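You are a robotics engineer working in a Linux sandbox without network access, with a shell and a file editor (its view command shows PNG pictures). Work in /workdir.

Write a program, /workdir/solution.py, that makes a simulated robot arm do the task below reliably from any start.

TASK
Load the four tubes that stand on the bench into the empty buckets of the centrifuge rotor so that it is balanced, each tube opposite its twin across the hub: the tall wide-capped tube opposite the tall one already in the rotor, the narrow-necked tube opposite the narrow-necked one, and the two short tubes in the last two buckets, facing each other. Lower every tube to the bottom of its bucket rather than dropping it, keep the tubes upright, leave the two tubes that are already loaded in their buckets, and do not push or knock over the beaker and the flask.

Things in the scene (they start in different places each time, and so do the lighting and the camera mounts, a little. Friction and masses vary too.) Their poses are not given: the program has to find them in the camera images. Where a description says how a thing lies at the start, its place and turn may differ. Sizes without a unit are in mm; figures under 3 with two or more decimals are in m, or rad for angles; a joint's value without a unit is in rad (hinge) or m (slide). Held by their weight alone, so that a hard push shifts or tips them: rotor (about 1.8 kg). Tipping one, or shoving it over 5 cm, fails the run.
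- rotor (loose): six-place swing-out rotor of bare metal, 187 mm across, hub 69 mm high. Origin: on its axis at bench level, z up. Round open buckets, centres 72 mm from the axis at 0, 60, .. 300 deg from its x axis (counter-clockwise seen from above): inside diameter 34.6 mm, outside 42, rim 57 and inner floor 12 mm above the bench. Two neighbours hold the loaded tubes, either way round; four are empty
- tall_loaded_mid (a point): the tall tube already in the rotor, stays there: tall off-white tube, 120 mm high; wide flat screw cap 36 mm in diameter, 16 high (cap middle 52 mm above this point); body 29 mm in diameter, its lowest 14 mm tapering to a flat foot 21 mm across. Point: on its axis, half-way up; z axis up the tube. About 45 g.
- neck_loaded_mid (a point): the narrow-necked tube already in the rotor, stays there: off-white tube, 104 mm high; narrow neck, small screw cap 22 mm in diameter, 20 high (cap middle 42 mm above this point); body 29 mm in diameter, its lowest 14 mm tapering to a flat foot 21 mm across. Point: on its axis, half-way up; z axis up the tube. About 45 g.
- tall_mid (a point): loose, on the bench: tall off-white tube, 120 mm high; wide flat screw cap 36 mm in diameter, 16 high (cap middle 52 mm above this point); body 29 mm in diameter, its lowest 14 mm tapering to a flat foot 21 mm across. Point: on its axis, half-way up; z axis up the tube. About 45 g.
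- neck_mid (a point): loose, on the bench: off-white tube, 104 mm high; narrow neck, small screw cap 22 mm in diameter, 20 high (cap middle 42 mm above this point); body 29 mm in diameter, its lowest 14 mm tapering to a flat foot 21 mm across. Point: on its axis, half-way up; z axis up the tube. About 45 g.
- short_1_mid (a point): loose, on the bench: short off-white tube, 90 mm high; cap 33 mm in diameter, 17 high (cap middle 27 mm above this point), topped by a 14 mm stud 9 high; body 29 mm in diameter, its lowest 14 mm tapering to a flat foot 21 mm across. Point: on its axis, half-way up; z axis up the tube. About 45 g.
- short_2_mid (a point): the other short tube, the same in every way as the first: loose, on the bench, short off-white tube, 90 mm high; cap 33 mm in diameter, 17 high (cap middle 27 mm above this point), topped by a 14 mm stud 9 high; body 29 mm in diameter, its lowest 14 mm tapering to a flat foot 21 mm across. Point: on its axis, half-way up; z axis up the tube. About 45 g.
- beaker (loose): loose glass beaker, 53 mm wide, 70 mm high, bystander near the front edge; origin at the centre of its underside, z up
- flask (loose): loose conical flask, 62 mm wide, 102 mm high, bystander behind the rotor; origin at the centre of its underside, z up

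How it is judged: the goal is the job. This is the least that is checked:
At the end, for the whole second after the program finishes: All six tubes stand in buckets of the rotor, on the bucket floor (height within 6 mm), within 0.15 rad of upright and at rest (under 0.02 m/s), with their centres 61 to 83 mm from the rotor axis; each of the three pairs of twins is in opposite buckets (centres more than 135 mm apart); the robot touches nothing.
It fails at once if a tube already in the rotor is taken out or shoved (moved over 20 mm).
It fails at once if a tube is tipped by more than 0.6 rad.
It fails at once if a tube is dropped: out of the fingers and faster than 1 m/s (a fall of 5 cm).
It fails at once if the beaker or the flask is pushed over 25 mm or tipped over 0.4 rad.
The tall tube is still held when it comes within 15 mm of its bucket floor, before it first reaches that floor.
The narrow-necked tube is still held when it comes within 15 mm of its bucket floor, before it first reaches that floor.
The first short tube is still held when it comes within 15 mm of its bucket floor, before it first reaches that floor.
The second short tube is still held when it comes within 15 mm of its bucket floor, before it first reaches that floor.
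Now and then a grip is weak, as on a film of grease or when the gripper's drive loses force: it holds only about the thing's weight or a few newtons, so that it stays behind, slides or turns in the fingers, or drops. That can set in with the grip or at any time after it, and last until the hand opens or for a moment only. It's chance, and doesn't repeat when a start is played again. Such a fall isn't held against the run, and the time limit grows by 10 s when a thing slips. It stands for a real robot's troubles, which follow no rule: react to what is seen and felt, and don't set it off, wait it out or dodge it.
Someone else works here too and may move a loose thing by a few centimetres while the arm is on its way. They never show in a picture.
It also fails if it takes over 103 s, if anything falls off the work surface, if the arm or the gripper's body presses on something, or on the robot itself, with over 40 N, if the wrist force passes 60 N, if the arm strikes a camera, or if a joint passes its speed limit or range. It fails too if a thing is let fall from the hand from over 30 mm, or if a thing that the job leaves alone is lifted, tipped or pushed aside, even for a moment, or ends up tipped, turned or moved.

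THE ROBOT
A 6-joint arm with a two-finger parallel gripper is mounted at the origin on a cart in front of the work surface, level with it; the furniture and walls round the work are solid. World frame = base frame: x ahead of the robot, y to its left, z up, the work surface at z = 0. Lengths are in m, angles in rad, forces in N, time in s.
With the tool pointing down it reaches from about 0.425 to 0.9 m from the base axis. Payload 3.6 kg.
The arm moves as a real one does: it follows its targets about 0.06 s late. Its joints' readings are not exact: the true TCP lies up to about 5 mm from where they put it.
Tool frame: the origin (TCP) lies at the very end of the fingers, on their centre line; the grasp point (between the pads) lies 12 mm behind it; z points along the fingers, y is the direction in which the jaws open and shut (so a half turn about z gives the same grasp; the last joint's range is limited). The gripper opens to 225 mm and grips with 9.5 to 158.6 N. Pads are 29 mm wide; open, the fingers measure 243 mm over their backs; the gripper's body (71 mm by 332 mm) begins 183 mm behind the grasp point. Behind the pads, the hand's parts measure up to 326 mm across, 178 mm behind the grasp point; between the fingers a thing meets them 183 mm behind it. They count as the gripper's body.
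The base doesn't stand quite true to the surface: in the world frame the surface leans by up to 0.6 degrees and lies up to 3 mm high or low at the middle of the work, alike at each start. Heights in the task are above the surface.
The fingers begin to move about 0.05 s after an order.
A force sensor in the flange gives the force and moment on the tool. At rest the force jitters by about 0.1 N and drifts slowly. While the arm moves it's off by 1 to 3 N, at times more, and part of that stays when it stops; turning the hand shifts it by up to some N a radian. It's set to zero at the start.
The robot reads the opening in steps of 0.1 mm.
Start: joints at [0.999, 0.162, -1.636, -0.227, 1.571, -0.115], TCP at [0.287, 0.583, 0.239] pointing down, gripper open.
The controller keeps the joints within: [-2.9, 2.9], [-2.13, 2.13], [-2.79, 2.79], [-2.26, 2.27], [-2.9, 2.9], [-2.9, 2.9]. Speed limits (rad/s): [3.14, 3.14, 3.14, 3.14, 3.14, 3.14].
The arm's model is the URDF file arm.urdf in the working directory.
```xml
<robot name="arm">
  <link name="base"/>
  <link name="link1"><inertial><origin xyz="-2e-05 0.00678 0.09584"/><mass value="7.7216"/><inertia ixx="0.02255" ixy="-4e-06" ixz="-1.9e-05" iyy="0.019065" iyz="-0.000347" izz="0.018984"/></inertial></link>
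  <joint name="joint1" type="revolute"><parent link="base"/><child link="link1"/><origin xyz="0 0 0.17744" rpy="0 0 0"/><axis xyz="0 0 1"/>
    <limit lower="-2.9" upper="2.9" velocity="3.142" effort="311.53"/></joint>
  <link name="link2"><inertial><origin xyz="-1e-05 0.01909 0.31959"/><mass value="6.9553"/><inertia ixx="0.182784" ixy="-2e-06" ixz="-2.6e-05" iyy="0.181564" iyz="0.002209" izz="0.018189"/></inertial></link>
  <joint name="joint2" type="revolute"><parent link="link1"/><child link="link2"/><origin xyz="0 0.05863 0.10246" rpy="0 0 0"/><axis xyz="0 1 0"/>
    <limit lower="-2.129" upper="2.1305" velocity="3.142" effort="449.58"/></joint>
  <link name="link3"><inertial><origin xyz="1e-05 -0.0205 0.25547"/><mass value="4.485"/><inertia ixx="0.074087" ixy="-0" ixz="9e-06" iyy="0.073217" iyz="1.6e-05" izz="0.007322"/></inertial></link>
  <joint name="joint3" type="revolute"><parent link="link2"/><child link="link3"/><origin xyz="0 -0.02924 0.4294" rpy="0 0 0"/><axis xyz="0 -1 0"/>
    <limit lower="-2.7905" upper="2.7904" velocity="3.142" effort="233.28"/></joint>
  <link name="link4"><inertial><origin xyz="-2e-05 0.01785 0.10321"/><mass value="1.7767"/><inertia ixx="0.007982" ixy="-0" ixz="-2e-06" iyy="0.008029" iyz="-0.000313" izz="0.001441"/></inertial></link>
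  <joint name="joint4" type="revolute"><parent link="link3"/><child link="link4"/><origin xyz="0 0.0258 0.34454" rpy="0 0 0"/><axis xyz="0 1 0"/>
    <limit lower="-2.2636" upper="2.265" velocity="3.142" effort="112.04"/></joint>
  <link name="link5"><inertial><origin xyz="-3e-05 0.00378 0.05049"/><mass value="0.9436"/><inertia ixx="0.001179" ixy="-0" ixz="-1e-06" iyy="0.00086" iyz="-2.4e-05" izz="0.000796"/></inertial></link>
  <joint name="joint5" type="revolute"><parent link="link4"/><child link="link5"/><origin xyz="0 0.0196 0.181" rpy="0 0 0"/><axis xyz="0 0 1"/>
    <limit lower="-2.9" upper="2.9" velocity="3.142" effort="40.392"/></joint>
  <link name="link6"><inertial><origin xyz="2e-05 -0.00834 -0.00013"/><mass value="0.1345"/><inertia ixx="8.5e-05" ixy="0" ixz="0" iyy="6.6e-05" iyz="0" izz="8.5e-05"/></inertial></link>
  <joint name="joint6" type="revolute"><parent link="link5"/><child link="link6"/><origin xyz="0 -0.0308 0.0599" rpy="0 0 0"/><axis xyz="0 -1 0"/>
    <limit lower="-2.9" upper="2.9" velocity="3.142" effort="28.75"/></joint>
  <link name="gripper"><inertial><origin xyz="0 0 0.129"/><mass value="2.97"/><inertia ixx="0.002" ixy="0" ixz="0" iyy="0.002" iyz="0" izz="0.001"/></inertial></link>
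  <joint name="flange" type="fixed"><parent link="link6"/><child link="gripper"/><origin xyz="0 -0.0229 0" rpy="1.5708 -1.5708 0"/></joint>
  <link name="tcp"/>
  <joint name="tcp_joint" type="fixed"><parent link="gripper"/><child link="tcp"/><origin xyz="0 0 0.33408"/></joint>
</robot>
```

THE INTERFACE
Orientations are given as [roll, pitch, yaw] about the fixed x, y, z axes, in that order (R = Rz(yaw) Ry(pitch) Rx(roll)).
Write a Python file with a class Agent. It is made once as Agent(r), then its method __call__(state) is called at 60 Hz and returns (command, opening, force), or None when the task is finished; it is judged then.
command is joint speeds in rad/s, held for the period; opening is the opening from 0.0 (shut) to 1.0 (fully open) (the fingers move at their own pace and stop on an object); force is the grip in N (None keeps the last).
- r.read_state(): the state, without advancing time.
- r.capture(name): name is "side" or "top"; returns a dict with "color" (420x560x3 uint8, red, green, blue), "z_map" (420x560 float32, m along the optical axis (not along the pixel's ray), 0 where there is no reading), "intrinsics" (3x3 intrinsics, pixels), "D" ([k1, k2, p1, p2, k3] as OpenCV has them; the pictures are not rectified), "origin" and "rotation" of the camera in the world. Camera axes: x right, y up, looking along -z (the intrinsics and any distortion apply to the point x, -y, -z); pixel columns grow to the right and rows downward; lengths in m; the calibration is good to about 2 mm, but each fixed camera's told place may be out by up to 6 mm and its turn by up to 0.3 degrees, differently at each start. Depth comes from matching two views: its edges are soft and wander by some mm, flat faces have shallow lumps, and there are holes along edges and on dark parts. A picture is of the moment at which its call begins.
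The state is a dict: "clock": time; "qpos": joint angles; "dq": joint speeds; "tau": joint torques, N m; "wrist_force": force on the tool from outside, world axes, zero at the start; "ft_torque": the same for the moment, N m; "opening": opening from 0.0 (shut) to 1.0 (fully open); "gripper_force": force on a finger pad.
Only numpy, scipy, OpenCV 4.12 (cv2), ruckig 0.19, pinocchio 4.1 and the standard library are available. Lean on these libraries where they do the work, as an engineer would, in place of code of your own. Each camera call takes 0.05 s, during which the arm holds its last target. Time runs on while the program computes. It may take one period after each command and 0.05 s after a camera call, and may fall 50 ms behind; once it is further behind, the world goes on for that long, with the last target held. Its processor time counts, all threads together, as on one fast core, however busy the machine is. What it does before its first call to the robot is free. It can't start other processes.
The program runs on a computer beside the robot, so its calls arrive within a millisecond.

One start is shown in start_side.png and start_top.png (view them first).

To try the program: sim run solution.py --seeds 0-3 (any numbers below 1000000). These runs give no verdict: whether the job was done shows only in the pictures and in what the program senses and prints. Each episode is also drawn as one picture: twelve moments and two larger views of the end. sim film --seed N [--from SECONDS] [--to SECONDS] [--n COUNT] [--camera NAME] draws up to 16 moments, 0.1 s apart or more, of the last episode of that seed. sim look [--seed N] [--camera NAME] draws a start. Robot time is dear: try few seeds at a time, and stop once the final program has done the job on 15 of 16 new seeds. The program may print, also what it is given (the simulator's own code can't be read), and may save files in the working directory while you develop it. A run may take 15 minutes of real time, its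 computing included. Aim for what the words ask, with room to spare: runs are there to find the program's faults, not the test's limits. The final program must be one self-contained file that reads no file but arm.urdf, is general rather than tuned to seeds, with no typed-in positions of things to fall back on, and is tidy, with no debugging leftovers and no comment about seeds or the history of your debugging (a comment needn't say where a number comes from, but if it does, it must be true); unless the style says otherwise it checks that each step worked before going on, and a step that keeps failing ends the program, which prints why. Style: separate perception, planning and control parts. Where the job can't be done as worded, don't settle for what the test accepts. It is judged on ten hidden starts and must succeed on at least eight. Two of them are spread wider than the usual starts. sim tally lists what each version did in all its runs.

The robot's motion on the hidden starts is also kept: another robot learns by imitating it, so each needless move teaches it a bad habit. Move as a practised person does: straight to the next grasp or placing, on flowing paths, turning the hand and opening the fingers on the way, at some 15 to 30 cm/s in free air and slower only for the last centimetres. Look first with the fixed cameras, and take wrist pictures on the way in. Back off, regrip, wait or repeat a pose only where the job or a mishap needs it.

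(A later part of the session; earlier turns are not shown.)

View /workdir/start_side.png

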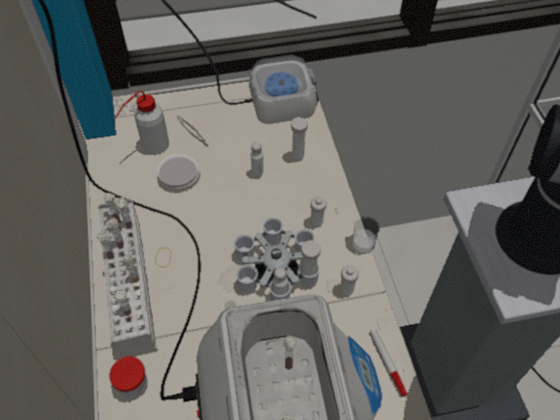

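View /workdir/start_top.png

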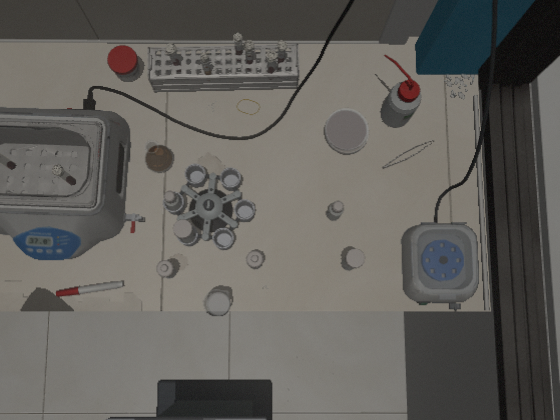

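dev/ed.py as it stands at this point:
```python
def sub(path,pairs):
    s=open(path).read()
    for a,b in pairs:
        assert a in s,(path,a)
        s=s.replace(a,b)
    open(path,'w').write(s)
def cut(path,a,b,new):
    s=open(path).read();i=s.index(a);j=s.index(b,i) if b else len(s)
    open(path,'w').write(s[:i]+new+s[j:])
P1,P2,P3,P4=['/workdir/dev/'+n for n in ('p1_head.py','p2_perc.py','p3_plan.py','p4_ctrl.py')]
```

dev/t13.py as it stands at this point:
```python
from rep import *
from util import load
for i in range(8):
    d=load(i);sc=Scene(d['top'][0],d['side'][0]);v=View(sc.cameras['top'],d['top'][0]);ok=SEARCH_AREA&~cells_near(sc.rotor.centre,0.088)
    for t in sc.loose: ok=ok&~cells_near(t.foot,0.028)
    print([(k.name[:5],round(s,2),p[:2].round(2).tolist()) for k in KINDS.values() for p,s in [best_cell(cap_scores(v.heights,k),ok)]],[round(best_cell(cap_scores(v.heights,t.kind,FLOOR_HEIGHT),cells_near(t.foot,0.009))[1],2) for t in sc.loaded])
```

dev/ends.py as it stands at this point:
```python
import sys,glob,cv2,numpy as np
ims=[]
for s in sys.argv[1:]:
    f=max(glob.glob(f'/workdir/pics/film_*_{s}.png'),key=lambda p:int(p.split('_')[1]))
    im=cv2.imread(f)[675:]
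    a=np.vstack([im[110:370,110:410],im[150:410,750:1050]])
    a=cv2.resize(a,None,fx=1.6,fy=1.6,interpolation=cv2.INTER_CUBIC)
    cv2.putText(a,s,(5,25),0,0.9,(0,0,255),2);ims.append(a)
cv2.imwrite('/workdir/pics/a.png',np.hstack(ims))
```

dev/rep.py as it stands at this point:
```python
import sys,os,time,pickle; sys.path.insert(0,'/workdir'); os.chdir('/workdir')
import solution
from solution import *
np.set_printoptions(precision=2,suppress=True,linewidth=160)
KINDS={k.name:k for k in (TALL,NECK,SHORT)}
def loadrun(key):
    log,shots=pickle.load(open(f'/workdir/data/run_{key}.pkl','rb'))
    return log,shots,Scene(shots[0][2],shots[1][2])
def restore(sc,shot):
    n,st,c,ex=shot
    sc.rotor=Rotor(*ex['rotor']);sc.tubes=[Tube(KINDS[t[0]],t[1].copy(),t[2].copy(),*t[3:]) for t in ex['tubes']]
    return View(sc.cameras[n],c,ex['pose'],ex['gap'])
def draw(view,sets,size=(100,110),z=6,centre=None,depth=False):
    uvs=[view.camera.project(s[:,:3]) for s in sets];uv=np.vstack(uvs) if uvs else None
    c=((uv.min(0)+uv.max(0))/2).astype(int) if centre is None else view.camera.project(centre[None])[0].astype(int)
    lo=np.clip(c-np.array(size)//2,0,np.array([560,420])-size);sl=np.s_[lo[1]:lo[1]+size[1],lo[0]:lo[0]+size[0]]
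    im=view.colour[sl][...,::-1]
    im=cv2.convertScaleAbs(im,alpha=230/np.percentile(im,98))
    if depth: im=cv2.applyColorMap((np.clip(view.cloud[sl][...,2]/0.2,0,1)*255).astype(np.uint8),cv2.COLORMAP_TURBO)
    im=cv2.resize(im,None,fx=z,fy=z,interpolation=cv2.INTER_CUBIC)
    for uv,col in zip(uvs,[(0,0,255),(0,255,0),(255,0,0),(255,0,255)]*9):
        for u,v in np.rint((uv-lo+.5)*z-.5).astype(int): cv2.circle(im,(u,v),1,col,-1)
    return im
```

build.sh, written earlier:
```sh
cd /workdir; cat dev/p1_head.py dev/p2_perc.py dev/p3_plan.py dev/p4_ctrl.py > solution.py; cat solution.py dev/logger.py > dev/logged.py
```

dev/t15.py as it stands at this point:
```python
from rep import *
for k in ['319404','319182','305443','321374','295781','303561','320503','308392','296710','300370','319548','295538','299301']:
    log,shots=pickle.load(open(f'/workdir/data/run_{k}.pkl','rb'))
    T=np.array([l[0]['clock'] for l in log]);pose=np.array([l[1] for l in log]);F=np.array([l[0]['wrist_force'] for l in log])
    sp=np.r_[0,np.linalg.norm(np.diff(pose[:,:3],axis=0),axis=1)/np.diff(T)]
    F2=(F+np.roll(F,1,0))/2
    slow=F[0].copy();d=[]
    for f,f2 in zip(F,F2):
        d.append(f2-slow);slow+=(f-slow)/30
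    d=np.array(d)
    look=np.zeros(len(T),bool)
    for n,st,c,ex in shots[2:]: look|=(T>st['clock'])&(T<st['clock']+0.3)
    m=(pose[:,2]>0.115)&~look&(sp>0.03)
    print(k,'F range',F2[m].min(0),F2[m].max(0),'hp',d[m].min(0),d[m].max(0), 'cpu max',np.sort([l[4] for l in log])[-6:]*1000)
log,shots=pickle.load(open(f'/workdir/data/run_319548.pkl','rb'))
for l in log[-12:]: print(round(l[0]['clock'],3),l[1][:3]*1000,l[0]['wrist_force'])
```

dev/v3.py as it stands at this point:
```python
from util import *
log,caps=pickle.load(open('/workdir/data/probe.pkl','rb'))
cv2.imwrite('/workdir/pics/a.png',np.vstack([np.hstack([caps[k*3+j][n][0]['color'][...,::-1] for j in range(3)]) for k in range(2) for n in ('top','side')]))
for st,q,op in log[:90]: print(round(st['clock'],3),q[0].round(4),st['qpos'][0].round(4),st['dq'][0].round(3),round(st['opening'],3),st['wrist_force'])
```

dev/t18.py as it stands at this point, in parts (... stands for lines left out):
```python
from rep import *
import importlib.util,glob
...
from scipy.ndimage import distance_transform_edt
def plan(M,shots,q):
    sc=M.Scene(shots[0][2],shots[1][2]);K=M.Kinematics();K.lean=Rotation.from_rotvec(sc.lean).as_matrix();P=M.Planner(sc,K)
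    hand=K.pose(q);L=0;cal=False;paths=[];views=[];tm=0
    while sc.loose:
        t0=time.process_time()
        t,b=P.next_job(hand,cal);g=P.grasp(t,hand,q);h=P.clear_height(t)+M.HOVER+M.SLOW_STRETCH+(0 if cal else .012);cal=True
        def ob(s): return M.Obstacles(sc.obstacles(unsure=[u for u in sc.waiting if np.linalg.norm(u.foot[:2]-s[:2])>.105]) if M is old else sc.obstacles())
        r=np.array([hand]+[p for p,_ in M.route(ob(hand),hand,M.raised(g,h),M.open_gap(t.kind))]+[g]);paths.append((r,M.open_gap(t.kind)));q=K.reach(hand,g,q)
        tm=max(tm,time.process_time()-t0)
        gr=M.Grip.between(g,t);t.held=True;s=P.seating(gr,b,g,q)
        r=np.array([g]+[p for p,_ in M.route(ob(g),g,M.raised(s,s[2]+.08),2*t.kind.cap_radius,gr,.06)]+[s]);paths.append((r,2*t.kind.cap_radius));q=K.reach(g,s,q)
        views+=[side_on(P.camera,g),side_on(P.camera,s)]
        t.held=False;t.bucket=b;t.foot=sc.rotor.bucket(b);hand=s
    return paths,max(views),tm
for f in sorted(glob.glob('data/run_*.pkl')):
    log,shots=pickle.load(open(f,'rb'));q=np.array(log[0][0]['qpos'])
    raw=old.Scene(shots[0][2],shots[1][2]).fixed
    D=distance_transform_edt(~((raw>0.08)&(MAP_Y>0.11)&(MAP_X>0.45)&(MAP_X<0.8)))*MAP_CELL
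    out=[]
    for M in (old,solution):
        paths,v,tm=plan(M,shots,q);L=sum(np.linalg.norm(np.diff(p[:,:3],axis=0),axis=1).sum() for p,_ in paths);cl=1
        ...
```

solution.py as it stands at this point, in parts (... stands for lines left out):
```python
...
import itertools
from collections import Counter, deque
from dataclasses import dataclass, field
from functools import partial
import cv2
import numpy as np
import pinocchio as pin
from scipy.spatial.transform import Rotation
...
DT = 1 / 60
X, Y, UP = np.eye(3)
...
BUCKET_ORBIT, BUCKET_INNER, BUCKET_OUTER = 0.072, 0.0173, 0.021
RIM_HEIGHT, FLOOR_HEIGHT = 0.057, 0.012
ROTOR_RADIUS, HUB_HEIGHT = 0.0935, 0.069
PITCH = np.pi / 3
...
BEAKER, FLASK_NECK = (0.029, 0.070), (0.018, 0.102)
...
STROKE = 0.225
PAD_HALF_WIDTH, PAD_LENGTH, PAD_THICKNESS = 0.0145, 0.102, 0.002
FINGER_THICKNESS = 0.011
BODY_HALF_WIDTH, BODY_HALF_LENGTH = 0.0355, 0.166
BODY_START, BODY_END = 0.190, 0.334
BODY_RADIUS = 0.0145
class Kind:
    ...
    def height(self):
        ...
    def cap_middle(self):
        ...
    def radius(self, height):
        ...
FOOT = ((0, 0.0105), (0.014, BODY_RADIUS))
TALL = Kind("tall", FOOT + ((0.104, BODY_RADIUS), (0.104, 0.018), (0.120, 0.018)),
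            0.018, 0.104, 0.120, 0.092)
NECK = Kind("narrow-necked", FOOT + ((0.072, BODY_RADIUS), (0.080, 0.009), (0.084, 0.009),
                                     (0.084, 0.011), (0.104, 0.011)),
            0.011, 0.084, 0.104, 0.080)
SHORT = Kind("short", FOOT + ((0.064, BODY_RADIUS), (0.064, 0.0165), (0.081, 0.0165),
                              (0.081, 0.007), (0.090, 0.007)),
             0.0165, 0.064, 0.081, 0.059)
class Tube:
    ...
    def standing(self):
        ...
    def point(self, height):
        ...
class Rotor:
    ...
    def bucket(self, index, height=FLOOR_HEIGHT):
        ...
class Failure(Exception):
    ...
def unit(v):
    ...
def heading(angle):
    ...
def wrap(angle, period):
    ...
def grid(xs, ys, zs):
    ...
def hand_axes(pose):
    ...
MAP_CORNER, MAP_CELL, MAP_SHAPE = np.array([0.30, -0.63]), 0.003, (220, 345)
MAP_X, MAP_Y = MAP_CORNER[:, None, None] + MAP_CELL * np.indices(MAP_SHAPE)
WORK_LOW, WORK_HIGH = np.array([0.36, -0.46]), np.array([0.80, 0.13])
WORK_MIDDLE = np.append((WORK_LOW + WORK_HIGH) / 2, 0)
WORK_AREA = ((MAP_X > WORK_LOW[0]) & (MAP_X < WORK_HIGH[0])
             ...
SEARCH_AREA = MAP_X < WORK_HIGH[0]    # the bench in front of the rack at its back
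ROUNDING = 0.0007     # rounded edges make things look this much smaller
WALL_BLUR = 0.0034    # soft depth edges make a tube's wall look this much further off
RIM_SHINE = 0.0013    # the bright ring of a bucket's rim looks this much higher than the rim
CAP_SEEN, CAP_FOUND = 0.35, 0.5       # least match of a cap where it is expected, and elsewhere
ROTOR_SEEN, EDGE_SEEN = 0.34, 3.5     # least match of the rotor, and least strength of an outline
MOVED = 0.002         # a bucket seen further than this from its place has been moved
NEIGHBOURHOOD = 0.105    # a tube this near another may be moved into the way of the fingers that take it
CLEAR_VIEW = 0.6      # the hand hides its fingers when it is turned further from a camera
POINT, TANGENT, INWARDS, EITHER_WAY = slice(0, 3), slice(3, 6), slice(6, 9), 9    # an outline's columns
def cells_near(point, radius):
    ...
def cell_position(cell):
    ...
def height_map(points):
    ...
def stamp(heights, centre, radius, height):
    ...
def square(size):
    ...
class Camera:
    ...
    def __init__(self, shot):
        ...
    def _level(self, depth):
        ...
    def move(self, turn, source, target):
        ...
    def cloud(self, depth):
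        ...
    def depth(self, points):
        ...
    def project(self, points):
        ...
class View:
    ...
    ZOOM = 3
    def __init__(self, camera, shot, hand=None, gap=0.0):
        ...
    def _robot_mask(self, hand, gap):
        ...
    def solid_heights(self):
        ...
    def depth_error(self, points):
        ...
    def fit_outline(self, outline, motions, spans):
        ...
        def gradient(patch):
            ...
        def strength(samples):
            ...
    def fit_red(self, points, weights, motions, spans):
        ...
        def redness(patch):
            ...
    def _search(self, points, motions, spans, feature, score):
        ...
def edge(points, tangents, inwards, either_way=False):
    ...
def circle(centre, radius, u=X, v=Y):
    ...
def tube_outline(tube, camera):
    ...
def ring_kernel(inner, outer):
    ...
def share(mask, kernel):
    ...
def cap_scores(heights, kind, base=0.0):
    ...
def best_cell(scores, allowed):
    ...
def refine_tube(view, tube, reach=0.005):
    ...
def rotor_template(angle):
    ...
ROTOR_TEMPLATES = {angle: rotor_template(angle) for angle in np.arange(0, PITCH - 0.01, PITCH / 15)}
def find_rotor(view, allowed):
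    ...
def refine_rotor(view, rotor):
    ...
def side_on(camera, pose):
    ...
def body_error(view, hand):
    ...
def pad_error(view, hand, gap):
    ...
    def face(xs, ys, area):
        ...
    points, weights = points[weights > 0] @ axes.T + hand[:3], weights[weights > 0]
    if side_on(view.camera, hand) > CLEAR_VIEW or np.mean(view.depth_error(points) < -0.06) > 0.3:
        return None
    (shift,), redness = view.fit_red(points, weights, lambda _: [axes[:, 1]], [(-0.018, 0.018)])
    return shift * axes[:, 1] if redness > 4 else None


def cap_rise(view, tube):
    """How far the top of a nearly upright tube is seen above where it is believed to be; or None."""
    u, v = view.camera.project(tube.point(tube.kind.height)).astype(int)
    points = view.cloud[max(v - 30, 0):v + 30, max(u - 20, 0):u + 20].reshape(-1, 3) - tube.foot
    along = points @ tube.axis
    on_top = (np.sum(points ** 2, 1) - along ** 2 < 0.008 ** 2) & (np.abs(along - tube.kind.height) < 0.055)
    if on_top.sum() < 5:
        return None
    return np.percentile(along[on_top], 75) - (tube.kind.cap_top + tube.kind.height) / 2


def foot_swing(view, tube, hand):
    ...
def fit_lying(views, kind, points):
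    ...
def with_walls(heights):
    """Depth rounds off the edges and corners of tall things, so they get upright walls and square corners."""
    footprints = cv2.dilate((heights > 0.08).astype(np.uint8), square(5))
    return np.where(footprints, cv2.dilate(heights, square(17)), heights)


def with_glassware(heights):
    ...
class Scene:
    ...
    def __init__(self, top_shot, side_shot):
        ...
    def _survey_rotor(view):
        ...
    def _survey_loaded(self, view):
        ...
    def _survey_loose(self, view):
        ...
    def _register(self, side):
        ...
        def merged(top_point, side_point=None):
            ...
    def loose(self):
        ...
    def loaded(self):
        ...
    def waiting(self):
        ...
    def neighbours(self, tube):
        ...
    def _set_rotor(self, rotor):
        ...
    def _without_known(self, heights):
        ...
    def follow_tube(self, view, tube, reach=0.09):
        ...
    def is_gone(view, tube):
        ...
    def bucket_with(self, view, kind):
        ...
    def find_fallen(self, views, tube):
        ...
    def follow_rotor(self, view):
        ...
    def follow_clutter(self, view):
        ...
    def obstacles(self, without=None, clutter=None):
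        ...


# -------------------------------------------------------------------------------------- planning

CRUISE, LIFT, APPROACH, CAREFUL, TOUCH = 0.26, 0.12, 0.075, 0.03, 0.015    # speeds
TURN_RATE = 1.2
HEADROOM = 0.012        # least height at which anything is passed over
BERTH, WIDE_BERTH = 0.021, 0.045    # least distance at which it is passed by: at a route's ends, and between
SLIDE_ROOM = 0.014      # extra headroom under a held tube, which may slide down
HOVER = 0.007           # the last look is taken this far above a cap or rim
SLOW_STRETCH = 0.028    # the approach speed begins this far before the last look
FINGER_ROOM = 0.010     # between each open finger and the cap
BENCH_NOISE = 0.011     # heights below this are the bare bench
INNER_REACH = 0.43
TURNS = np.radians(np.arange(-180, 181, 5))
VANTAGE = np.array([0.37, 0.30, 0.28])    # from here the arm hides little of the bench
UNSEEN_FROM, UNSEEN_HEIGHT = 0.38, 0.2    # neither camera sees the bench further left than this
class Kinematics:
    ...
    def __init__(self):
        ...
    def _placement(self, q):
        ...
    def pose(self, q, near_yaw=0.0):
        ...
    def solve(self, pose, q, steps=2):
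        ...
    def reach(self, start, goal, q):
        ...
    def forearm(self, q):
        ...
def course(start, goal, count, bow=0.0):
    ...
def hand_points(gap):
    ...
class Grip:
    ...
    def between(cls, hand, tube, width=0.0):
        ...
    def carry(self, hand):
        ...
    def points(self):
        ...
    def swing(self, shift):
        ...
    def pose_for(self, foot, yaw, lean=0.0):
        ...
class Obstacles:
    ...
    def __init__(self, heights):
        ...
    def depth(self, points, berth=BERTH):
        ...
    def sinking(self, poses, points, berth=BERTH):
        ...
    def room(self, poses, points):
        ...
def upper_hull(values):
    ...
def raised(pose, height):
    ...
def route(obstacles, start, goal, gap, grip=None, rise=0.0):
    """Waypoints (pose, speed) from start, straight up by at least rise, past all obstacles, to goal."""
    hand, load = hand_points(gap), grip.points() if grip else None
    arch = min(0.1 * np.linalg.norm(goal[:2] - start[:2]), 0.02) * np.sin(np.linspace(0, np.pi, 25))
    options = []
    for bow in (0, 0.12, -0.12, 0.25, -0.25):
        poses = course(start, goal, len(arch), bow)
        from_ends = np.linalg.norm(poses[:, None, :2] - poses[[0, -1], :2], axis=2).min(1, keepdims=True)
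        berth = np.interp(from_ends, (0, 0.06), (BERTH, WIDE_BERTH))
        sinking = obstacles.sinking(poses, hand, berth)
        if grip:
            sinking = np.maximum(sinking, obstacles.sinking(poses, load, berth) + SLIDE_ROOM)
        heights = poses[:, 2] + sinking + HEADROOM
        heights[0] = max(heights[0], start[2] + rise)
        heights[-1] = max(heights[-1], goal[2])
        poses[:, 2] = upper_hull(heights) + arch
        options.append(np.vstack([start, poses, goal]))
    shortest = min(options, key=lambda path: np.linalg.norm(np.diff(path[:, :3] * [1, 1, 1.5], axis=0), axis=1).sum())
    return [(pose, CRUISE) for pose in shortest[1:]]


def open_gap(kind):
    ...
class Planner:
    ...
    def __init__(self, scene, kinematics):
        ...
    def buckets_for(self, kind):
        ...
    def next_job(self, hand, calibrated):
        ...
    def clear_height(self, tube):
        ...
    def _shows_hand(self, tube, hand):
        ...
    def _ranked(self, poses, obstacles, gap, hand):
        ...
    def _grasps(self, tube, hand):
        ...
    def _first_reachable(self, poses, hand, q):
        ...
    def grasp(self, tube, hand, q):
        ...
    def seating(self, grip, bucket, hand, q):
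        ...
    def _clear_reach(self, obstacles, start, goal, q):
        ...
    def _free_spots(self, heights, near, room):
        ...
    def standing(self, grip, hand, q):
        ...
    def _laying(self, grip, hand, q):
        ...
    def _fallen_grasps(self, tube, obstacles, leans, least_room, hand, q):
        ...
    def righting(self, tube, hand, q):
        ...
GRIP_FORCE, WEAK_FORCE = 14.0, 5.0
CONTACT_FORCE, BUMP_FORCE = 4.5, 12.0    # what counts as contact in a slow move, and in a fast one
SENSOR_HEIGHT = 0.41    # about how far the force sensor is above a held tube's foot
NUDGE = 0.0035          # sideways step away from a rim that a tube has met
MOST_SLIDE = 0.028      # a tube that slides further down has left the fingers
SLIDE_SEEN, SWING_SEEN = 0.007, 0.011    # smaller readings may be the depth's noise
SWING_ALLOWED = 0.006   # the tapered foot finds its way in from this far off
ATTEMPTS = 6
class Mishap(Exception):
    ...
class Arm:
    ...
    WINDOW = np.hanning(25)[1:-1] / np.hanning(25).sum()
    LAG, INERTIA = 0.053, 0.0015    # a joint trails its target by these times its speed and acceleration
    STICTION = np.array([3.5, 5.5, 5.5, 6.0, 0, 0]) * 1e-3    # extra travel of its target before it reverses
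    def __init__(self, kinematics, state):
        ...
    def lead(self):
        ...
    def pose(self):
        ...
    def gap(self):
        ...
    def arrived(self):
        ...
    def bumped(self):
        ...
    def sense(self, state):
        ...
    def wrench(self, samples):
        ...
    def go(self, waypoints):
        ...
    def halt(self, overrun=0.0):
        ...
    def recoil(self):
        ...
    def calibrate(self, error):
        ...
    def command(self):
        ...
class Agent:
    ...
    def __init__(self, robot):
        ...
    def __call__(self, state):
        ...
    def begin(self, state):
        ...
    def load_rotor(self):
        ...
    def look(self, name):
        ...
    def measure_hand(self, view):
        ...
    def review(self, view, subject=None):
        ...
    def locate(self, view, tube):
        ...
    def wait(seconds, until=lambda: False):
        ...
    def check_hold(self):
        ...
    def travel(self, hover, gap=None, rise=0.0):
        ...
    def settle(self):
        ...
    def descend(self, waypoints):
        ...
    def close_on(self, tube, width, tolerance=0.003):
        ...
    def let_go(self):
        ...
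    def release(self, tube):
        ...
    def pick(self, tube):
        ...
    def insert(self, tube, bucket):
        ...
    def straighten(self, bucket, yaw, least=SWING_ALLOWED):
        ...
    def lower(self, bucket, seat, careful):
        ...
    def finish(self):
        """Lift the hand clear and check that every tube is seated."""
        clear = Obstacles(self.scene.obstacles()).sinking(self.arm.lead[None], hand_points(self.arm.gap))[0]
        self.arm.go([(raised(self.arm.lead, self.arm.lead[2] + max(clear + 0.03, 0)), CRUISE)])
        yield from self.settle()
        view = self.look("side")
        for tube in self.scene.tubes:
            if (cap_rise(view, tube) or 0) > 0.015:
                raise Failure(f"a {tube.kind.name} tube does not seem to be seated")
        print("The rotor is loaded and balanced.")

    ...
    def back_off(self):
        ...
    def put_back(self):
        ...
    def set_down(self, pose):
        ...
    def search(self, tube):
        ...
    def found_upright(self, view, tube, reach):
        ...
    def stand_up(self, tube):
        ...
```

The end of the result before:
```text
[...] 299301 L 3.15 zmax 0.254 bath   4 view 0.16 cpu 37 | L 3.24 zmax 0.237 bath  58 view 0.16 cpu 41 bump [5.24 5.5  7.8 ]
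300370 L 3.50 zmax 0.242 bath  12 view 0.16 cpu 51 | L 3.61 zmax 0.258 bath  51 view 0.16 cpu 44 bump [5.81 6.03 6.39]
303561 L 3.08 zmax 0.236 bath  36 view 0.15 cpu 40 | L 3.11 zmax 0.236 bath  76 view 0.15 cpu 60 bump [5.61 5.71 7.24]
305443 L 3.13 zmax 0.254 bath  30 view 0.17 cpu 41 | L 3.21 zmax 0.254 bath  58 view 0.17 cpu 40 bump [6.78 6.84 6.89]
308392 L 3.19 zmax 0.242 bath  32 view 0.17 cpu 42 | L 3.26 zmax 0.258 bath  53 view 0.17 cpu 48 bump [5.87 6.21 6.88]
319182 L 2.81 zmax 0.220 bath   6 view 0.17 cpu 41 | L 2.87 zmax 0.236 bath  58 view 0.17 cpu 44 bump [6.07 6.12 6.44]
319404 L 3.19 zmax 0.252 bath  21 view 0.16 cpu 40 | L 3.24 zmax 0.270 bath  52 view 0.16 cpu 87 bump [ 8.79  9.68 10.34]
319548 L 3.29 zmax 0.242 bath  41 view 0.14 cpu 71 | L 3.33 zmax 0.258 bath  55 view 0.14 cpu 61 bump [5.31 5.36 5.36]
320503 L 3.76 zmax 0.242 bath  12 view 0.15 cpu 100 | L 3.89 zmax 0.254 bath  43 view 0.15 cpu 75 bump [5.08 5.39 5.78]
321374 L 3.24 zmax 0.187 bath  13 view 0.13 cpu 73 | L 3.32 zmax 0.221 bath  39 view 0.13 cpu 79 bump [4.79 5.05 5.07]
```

```bash
cd /workdir/dev && sed '/^for f in sorted/,$d' t18.py > t19.py && cat >> t19.py <<'E'
ims=[]
for k in ('298800','319182','320503'):
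    log,shots=pickle.load(open(f'data/run_{k}.pkl','rb'));q=np.array(log[0][0]['qpos'])
    paths,v,tm=plan(solution,shots,q);sc=Scene(shots[0][2],shots[1][2])
    im=cv2.resize(cv2.applyColorMap((np.clip(sc.obstacles()/0.26,0,1)*255).astype(np.uint8),cv2.COLORMAP_TURBO),None,fx=3,fy=3,interpolation=cv2.INTER_NEAREST)
    side=np.full((330,im.shape[1],3),255,np.uint8);x0=0
    for i,(p,g) in enumerate(paths):
        uv=np.rint(((p[:,:2]-MAP_CORNER)/MAP_CELL+.5)*3).astype(np.int32)[:,::-1].copy()
        cv2.polylines(im,[uv],False,(255,255,255) if i%2==0 else (255,0,255),1)
        s=x0+np.r_[0,np.cumsum(np.linalg.norm(np.diff(p[:,:2],axis=0),axis=1))]*400;x0=s[-1]+5
        cv2.polylines(side,[np.c_[s,329-p[:,2]*1000].astype(np.int32)],False,(0,0,0) if i%2==0 else (255,0,255),1)
    ims.append(np.hstack([im[:480][::-1,::-1],np.vstack([side,np.full((150,im.shape[1],3),255,np.uint8)])]))
cv2.imwrite('pics/a.png',np.vstack(ims))
E
python3 t19.py
```

View /workdir/pics/a.png

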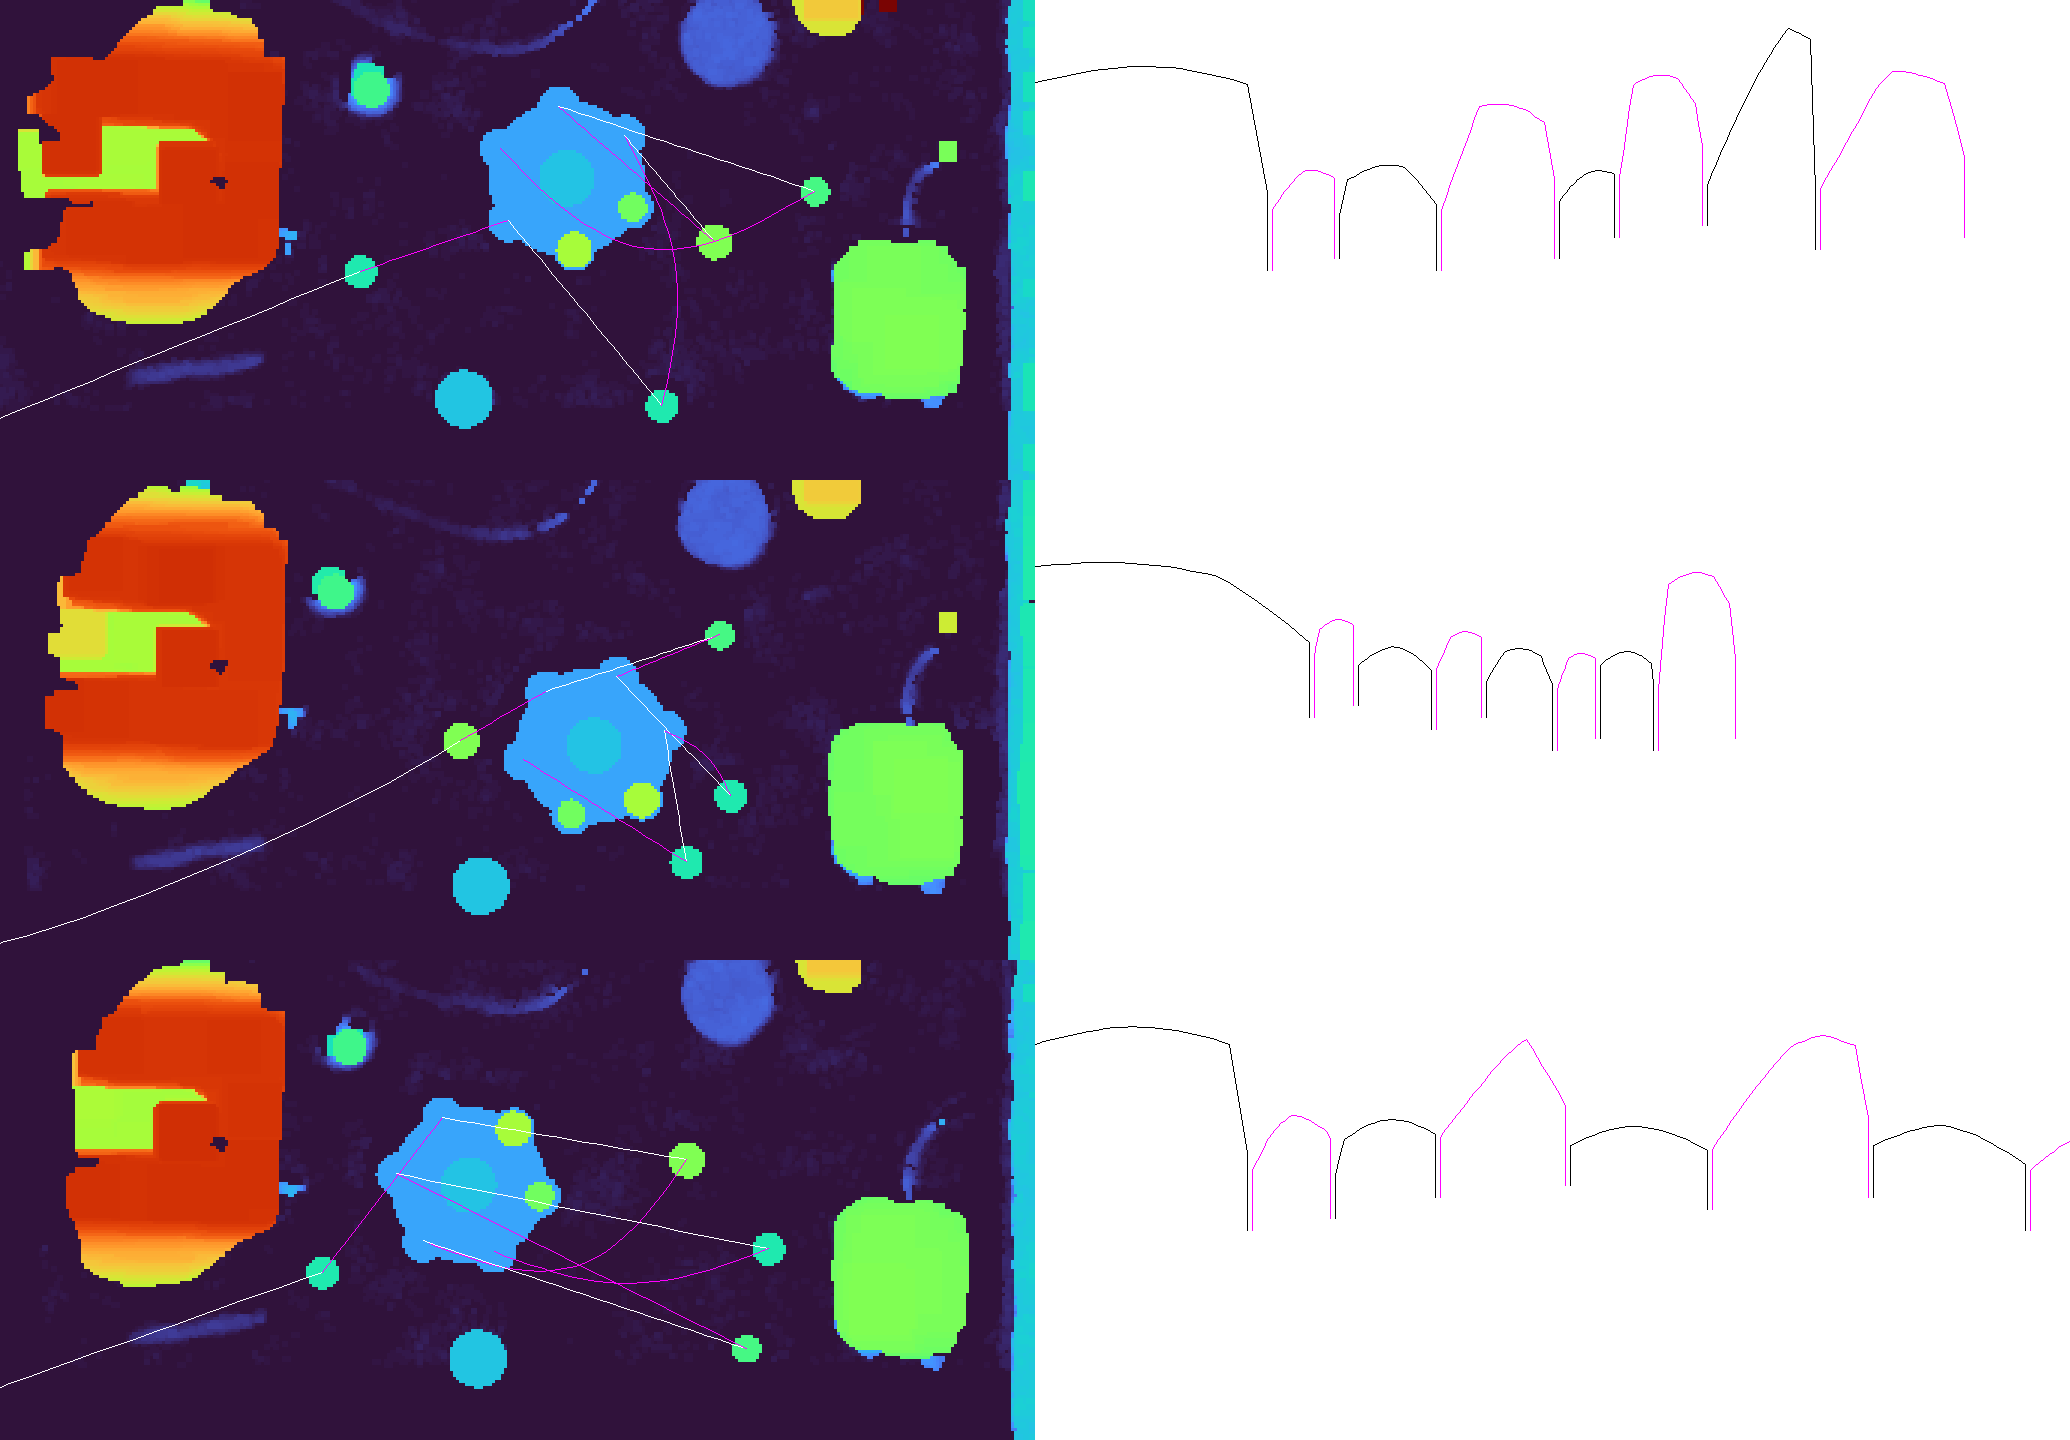

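```bash
cd /workdir/dev && cat > e7.py <<'E'
from ed import *
sub(P2,[
('''    """Depth rounds off the edges and corners of tall things, so they get upright walls and square corners."""
    footprints = cv2.dilate((heights > 0.08).astype(np.uint8), square(5))
    return np.where(footprints, cv2.dilate(heights, square(17)), heights)''',
'''    """Depth rounds off the edges of tall, bulky things, so they get upright walls and square corners."""
    bulky = cv2.morphologyEx((heights > 0.08).astype(np.uint8), cv2.MORPH_OPEN, square(5))
    return np.where(cv2.dilate(bulky, square(5)), cv2.dilate(heights, square(17)), heights)'''),
])
sub(P3,[
('''obstacles.sinking(poses, hand, berth)''','''obstacles.sinking(poses, hand, np.where(hand[:, 2] > -BODY_START, berth, BERTH))'''),
('''BERTH, WIDE_BERTH = 0.021, 0.045    # least distance at which it is passed by: at a route's ends, and between
''','''BERTH = 0.021           # least distance at which anything is passed by
WIDE_BERTH = 0.045      # the same for the fingers and their load, away from a route's ends
'''),
])
E
python3 e7.py && cd .. && sh dev/build.sh && awk 'length>120' solution.py; sed -n 1,16p dev/p3_plan.py; cd dev && python3 t18.py && python3 t13.py 2>&1 | tail -12
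```

```text
# -------------------------------------------------------------------------------------- planning

CRUISE, LIFT, APPROACH, CAREFUL, TOUCH = 0.26, 0.12, 0.075, 0.03, 0.015    # speeds
TURN_RATE = 1.2
HEADROOM = 0.012        # least height at which anything is passed over
BERTH = 0.021           # least distance at which anything is passed by
WIDE_BERTH = 0.045      # the same for the fingers and their load, away from a route's ends
SLIDE_ROOM = 0.014      # extra headroom under a held tube, which may slide down
HOVER = 0.007           # the last look is taken this far above a cap or rim
SLOW_STRETCH = 0.028    # the approach speed begins this far before the last look
FINGER_ROOM = 0.010     # between each open finger and the cap
BENCH_NOISE = 0.011     # heights below this are the bare bench
INNER_REACH = 0.43
TURNS = np.radians(np.arange(-180, 181, 5))
VANTAGE = np.array([0.37, 0.30, 0.28])    # from here the arm hides little of the bench
UNSEEN_FROM, UNSEEN_HEIGHT = 0.38, 0.2    # neither camera sees the bench further left than this
295538 L 3.14 zmax 0.248 bath  20 view 0.17 cpu 35 | L 3.18 zmax 0.258 bath  42 view 0.17 cpu 43 bump [5.94 6.01 6.2 ]
295781 L 3.50 zmax 0.253 bath  34 view 0.14 cpu 35 | L 3.55 zmax 0.270 bath  52 view 0.14 cpu 38 bump [ 7.65 10.89 16.63]
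296710 L 3.62 zmax 0.234 bath  36 view 0.11 cpu 113 | L 3.64 zmax 0.235 bath  48 view 0.11 cpu 128 bump [5.45 5.7  6.33]
298800 L 3.42 zmax 0.242 bath   0 view 0.12 cpu 56 | L 3.55 zmax 0.256 bath  66 view 0.12 cpu 58 bump [20.11 23.4  35.39]
299301 L 3.15 zmax 0.254 bath   4 view 0.16 cpu 36 | L 3.24 zmax 0.237 bath  58 view 0.16 cpu 53 bump [5.24 5.5  7.8 ]
300370 L 3.50 zmax 0.242 bath  12 view 0.16 cpu 82 | L 3.61 zmax 0.258 bath  51 view 0.16 cpu 79 bump [5.81 6.03 6.39]
303561 L 3.08 zmax 0.236 bath  36 view 0.15 cpu 37 | L 3.11 zmax 0.236 bath  76 view 0.15 cpu 68 bump [5.61 5.71 7.24]
305443 L 3.13 zmax 0.254 bath  30 view 0.17 cpu 36 | L 3.21 zmax 0.254 bath  58 view 0.17 cpu 39 bump [6.78 6.84 6.89]
308392 L 3.19 zmax 0.242 bath  32 view 0.17 cpu 37 | L 3.26 zmax 0.258 bath  53 view 0.17 cpu 42 bump [5.87 6.21 6.88]
319182 L 2.81 zmax 0.220 bath   6 view 0.17 cpu 38 | L 2.87 zmax 0.236 bath  58 view 0.17 cpu 42 bump [6.07 6.12 6.44]
319404 L 3.19 zmax 0.252 bath  21 view 0.16 cpu 83 | L 3.24 zmax 0.270 bath  52 view 0.16 cpu 80 bump [ 8.79  9.68 10.34]
319548 L 3.29 zmax 0.242 bath  41 view 0.14 cpu 47 | L 3.33 zmax 0.258 bath  55 view 0.14 cpu 42 bump [5.31 5.36 5.36]
320503 L 3.76 zmax 0.242 bath  12 view 0.15 cpu 35 | L 3.89 zmax 0.254 bath  43 view 0.15 cpu 102 bump [5.08 5.39 5.78]
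321374 L 3.24 zmax 0.187 bath  13 view 0.13 cpu 73 | L 3.32 zmax 0.221 bath  39 view 0.13 cpu 64 bump [4.79 5.05 5.07]
[('tall', 0.0, [0.43, -0.16]), ('narro', 0.06, [0.52, -0.53]), ('short', 0.55, [0.32, -0.62])] [0.97, 0.92]
[('tall', 0.0, [0.46, -0.12]), ('narro', 0.17, [0.41, -0.45]), ('short', 0.52, [0.78, 0.21])] [0.92, 0.92]
[('tall', 0.04, [0.61, -0.54]), ('narro', 0.19, [0.64, 0.37]), ('short', 0.47, [0.31, -0.62])] [0.93, 0.96]
[('tall', 0.01, [0.77, 0.34]), ('narro', 0.18, [0.52, -0.46]), ('short', 0.46, [0.32, -0.62])] [1.0, 0.88]
[('tall', 0.01, [0.77, 0.36]), ('narro', 0.22, [0.64, 0.37]), ('short', 0.63, [0.77, 0.2])] [0.91, 0.96]
[('tall', 0.0, [0.44, -0.1]), ('narro', 0.12, [0.51, -0.46]), ('short', 0.63, [0.77, 0.2])] [0.97, 1.0]
[('tall', 0.07, [0.77, 0.36]), ('narro', 0.14, [0.52, -0.54]), ('short', 0.43, [0.34, -0.62])] [0.98, 0.96]
[('tall', 0.05, [0.44, -0.55]), ('narro', 0.13, [0.51, -0.45]), ('short', 0.46, [0.77, 0.21])] [0.89, 0.96]
```

```bash
cd /workdir && sim run solution.py --seeds 112 && sim run solution.py --seeds 200-203 && python3 dev/ends.py 200 201 202 203
```

View /workdir/pics/a.png

```text
seed 112: ran (27.8 s, 0.27 s of it while the program computed)
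  peaks (forces smoothed over 0.04 s; joint_speed as a share of its limit): {'wrist_N': 6.69, 'joint_speed': 0.31}
  printed:
    The rotor is loaded and balanced.
seed 112 drawn, picture: /workdir/pics/film_52_112.png
1 run
seed 200: ran (26.72 s, 0.3 s of it while the program computed)
  peaks (forces smoothed over 0.04 s; joint_speed as a share of its limit): {'wrist_N': 8.04, 'joint_speed': 0.3}
  printed:
    Stopped: a narrow-necked tube does not seem to be seated.
seed 201: ran (25.14 s, 0.29 s of it while the program computed)
  peaks (forces smoothed over 0.04 s; joint_speed as a share of its limit): {'wrist_N': 7.84, 'joint_speed': 0.31}
  printed:
    The rotor is loaded and balanced.
seed 202: ran (24.66 s, 0.28 s of it while the program computed)
  peaks (forces smoothed over 0.04 s; joint_speed as a share of its limit): {'wrist_N': 7.28, 'joint_speed': 0.3}
  printed:
    The rotor is loaded and balanced.
seed 203: ran (28.43 s, 0.3 s of it while the program computed)
  peaks (forces smoothed over 0.04 s; joint_speed as a share of its limit): {'wrist_N': 6.78, 'joint_speed': 0.28}; upsets: ['tall was moved 23 mm at 8.7 s']
  printed:
    The rotor is loaded and balanced.
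seed 200 drawn, picture: /workdir/pics/film_56_200.png
seed 201 drawn, picture: /workdir/pics/film_56_201.png
seed 202 drawn, picture: /workdir/pics/film_56_202.png
seed 203 drawn, picture: /workdir/pics/film_56_203.png
4 run
```

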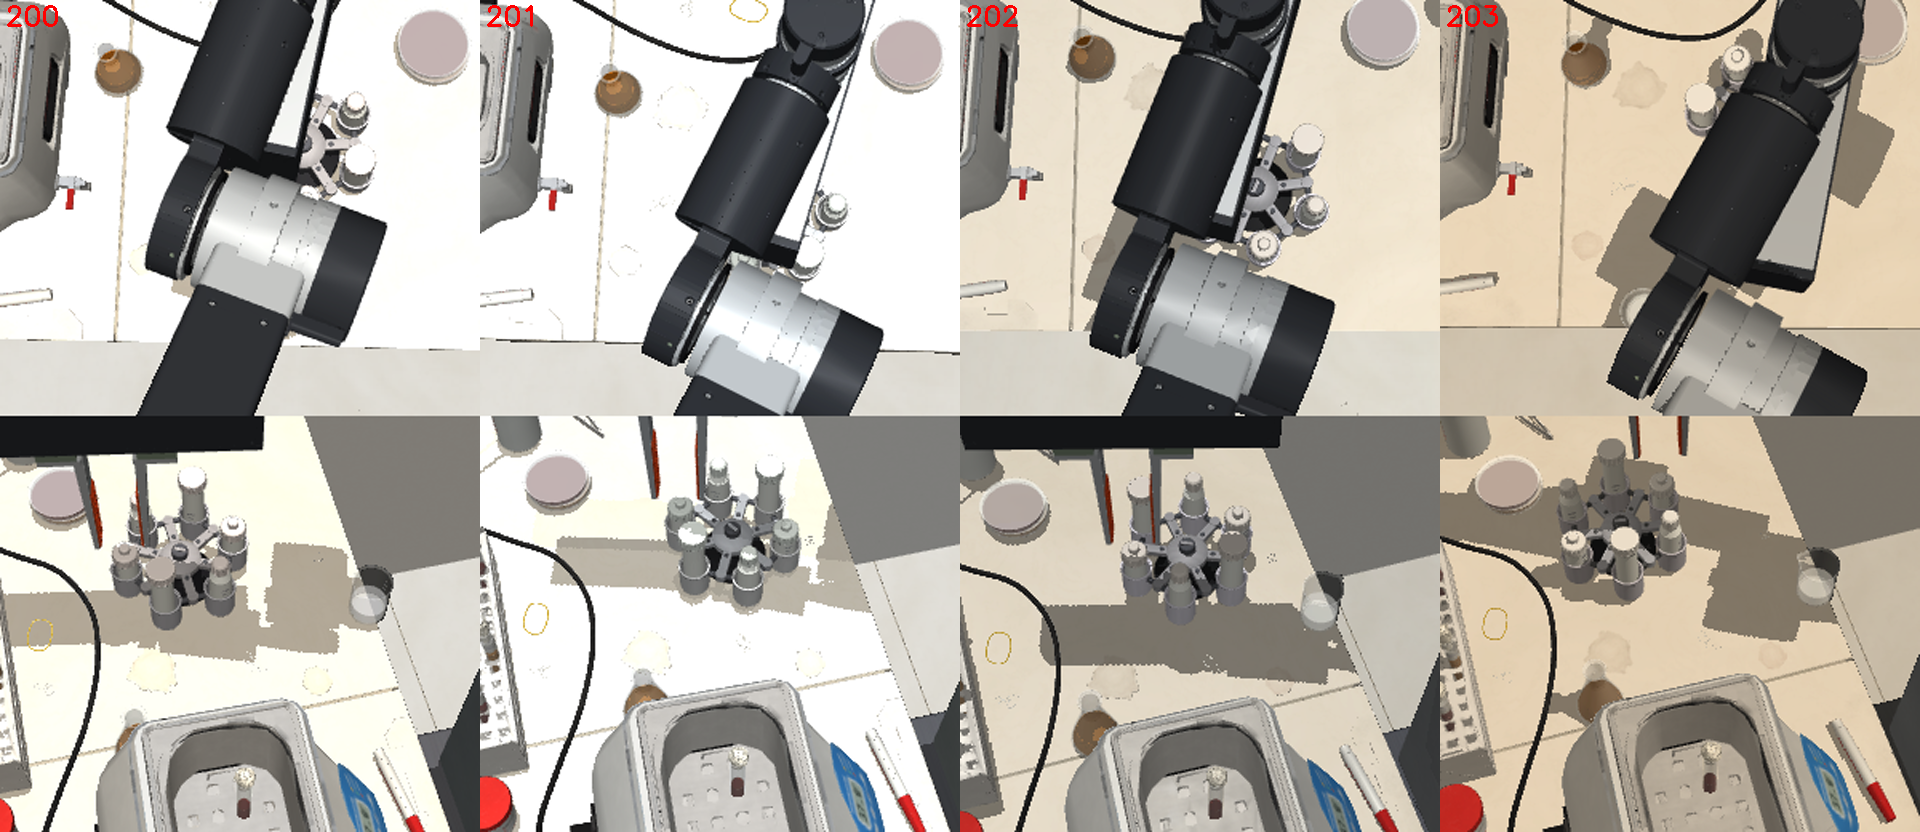

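```bash
cd /workdir && sim run dev/logged.py --seeds 200 | tail -22
```

```text
seed 200: ran (27.06 s, 0.26 s of it while the program computed)
  peaks (forces smoothed over 0.04 s; joint_speed as a share of its limit): {'wrist_N': 7.99, 'joint_speed': 0.3}
  printed:
    [2.91 bod [-0.2  -0.4  -3.04]] [2.91 pad [-4.81  2.37 -0.  ]] 3.04 clutter 9 0.03 0.363 -0.18
    4.24 grip narro 21.6 view 0.03
    [5.74 pad [ 2.   -0.77  0.  ]] [5.74 cap ('narro', 0.1)] [5.74 foo ('narro', 4.7)] 6.99 descend [-1.82  0.3   9.52  0.31  0.82 -0.03] [0.36 0.23 3.73]
    [8.64 pad [ 0.48 -0.18  0.  ]] 9.86 grip short 32.6 view 0.01
    [11.21 pad [ 0.42 -0.16  0.  ]] [11.21 cap ('short', 3.8)] [11.21 foo ('short', -5.4)] 12.44 descend [-1.6   0.99 10.11  0.46  1.03 -0.02] [ 0.28 -0.24  3.68]
    [14.01 pad [ 2.03 -0.79  0.  ]] 15.19 grip tall 35.4 view 0.17
    [17.36 pad [-2.61  0.52 -0.  ]] [17.36 cap ('tall', 1.9)] [17.36 foo ('tall', 0.9)] 18.94 descend None [-0.04  0.09 -0.02]
    [18.94 cap ('tall', 1.0)] [20.62 pad [ 2.26 -0.45  0.  ]] 21.84 grip short 32.6 view 0.04
    [23.76 pad [-0.35  0.07 -0.  ]] [23.76 cap ('short', 2.3)] [23.76 foo ('short', 3.1)] 24.98 descend [-2.37  0.31  7.94  0.12  0.97 -0.03] [ 0.18 -0.57  4.08]
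    [25.71 cap ('tall', -0.3)] [25.71 cap ('narro', -9.2)] [25.71 cap ('tall', 1.0)] [25.71 cap ('narro', -0.7)] [25.71 cap ('short', 1.2)] [25.71 cap ('short', 1.0)] The rotor is loaded and balanced.
    gaps [(0.0, 0.375)] end 25.71 log 314446
seed 200 drawn, picture: /workdir/pics/film_57_200.png
1 run
```

```bash
cd /workdir/dev && cat > e8.py <<'E'
from ed import *
sub(P2,[
('''def cap_rise(view, tube):
    """How far the top of a nearly upright tube is seen above where it is believed to be; or None."""
    u, v = view.camera.project(tube.point(tube.kind.height)).astype(int)
    points = view.cloud[max(v - 30, 0):v + 30, max(u - 20, 0):u + 20].reshape(-1, 3) - tube.foot
''','''def cap_rise(view, tube, in_hand=True):
    """How far the top of a nearly upright tube is seen above where it is believed to be; or None.

    For a tube that is not in the hand, the depth that the fingers' edges blur is left out.
    """
    u, v = view.camera.project(tube.point(tube.kind.height)).astype(int)
    window = np.s_[max(v - 30, 0):v + 30, max(u - 20, 0):u + 20]
    points = view.cloud[window][view.scenery[window] | in_hand] - tube.foot
'''),
])
sub(P4,[('(cap_rise(view, tube) or 0) > 0.015','(cap_rise(view, tube, in_hand=False) or 0) > 0.015')])
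E
python3 e8.py && cd .. && sh dev/build.sh && cd dev && cat > t20.py <<'E'
from rep import *
import glob
for f in sorted(glob.glob('data/run_*.pkl')):
    log,shots,sc=loadrun(f[9:15])
    if shots[-1][3] is None or any(t[3] is None for t in shots[-1][3]['tubes']): continue
    v=restore(sc,shots[-1]);r=lambda x:'  -  ' if x is None else '%5.1f'%(x*1000)
    print(f[9:15],*[r(cap_rise(v,t)) for t in sc.tubes],'|',*[r(cap_rise(v,t,False)) for t in sc.tubes])
    if f[9:15]=='314446':
        t=sc.tubes[1];cv2.imwrite('pics/a.png',np.hstack([draw(v,[t.point(np.linspace(0.05,0.16,12))],depth=d) for d in (0,1)]))
        # the first shots show the same tube with nothing in front of it
        print('start',r(cap_rise(View(sc.cameras['side'],shots[1][2]),t)),[r(cap_rise(restore(sc,s),t,False)) for s in shots[2:]])
E
python3 t20.py
```

View /workdir/pics/a.png

```text
295538   1.3  -2.3   3.5  -3.6   2.4  -1.6 |   1.3  -2.3   2.8  -3.6   2.4  -1.6
295781   -    -1.7   0.8   -     1.4   2.2 |   -    -1.7   0.8   -    -3.7   2.2
296710   1.2 -25.0   1.6  -1.0   2.6   2.6 |   1.1 -36.1   1.6  -1.0   2.6   2.6
299301   2.1  -2.0   1.1  -0.8   0.4   1.1 |   2.1  -2.0   1.1  -0.8   0.4   1.1
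300370   -     -     0.6  -0.2   3.5   2.8 |   -     -     0.6  -0.2   3.5   2.8
305443  -0.1  -4.0   1.5  -0.7   0.9   3.0 |  -0.1  -9.7   1.5  -0.7   0.9   3.0
308392   1.2  -5.5  -0.0  -1.4   -     1.9 |   -   -11.3  -0.0  -1.4   -     1.9
314446  -0.3  -9.2   1.0  -0.7   1.2   1.0 |  -0.5   -     1.0  -0.7   1.2   1.0
start  -3.2 [' -5.0', ' -2.0', ' -2.8', ' -4.4', ' -1.9', '  -  ', ' -4.5', '  -  ', '  -  ', ' -3.2', ' -2.6', '  -  ', ' -2.7', '  -  ']
319182   3.9   -     1.8  -1.7   0.7  -0.8 |   2.9   -     1.8  -1.7   0.7  -0.8
319404   3.7  -4.8   0.3  -0.0   1.6  -0.1 |   2.2  -4.8   0.3  -0.0   1.6  -0.1
319548   1.4  -2.3   2.9  -1.4   2.4   1.5 |   1.4  -2.3   2.9  -1.4   2.4   1.5
320503   5.4 -15.8   0.4  -0.5   1.6   3.0 |   -     -     0.4  -0.5   1.6  -2.3
321374   8.5  -2.2   1.0  -2.6   1.8   0.6 |   -    -2.2   1.0  -2.6   1.8   0.6
```

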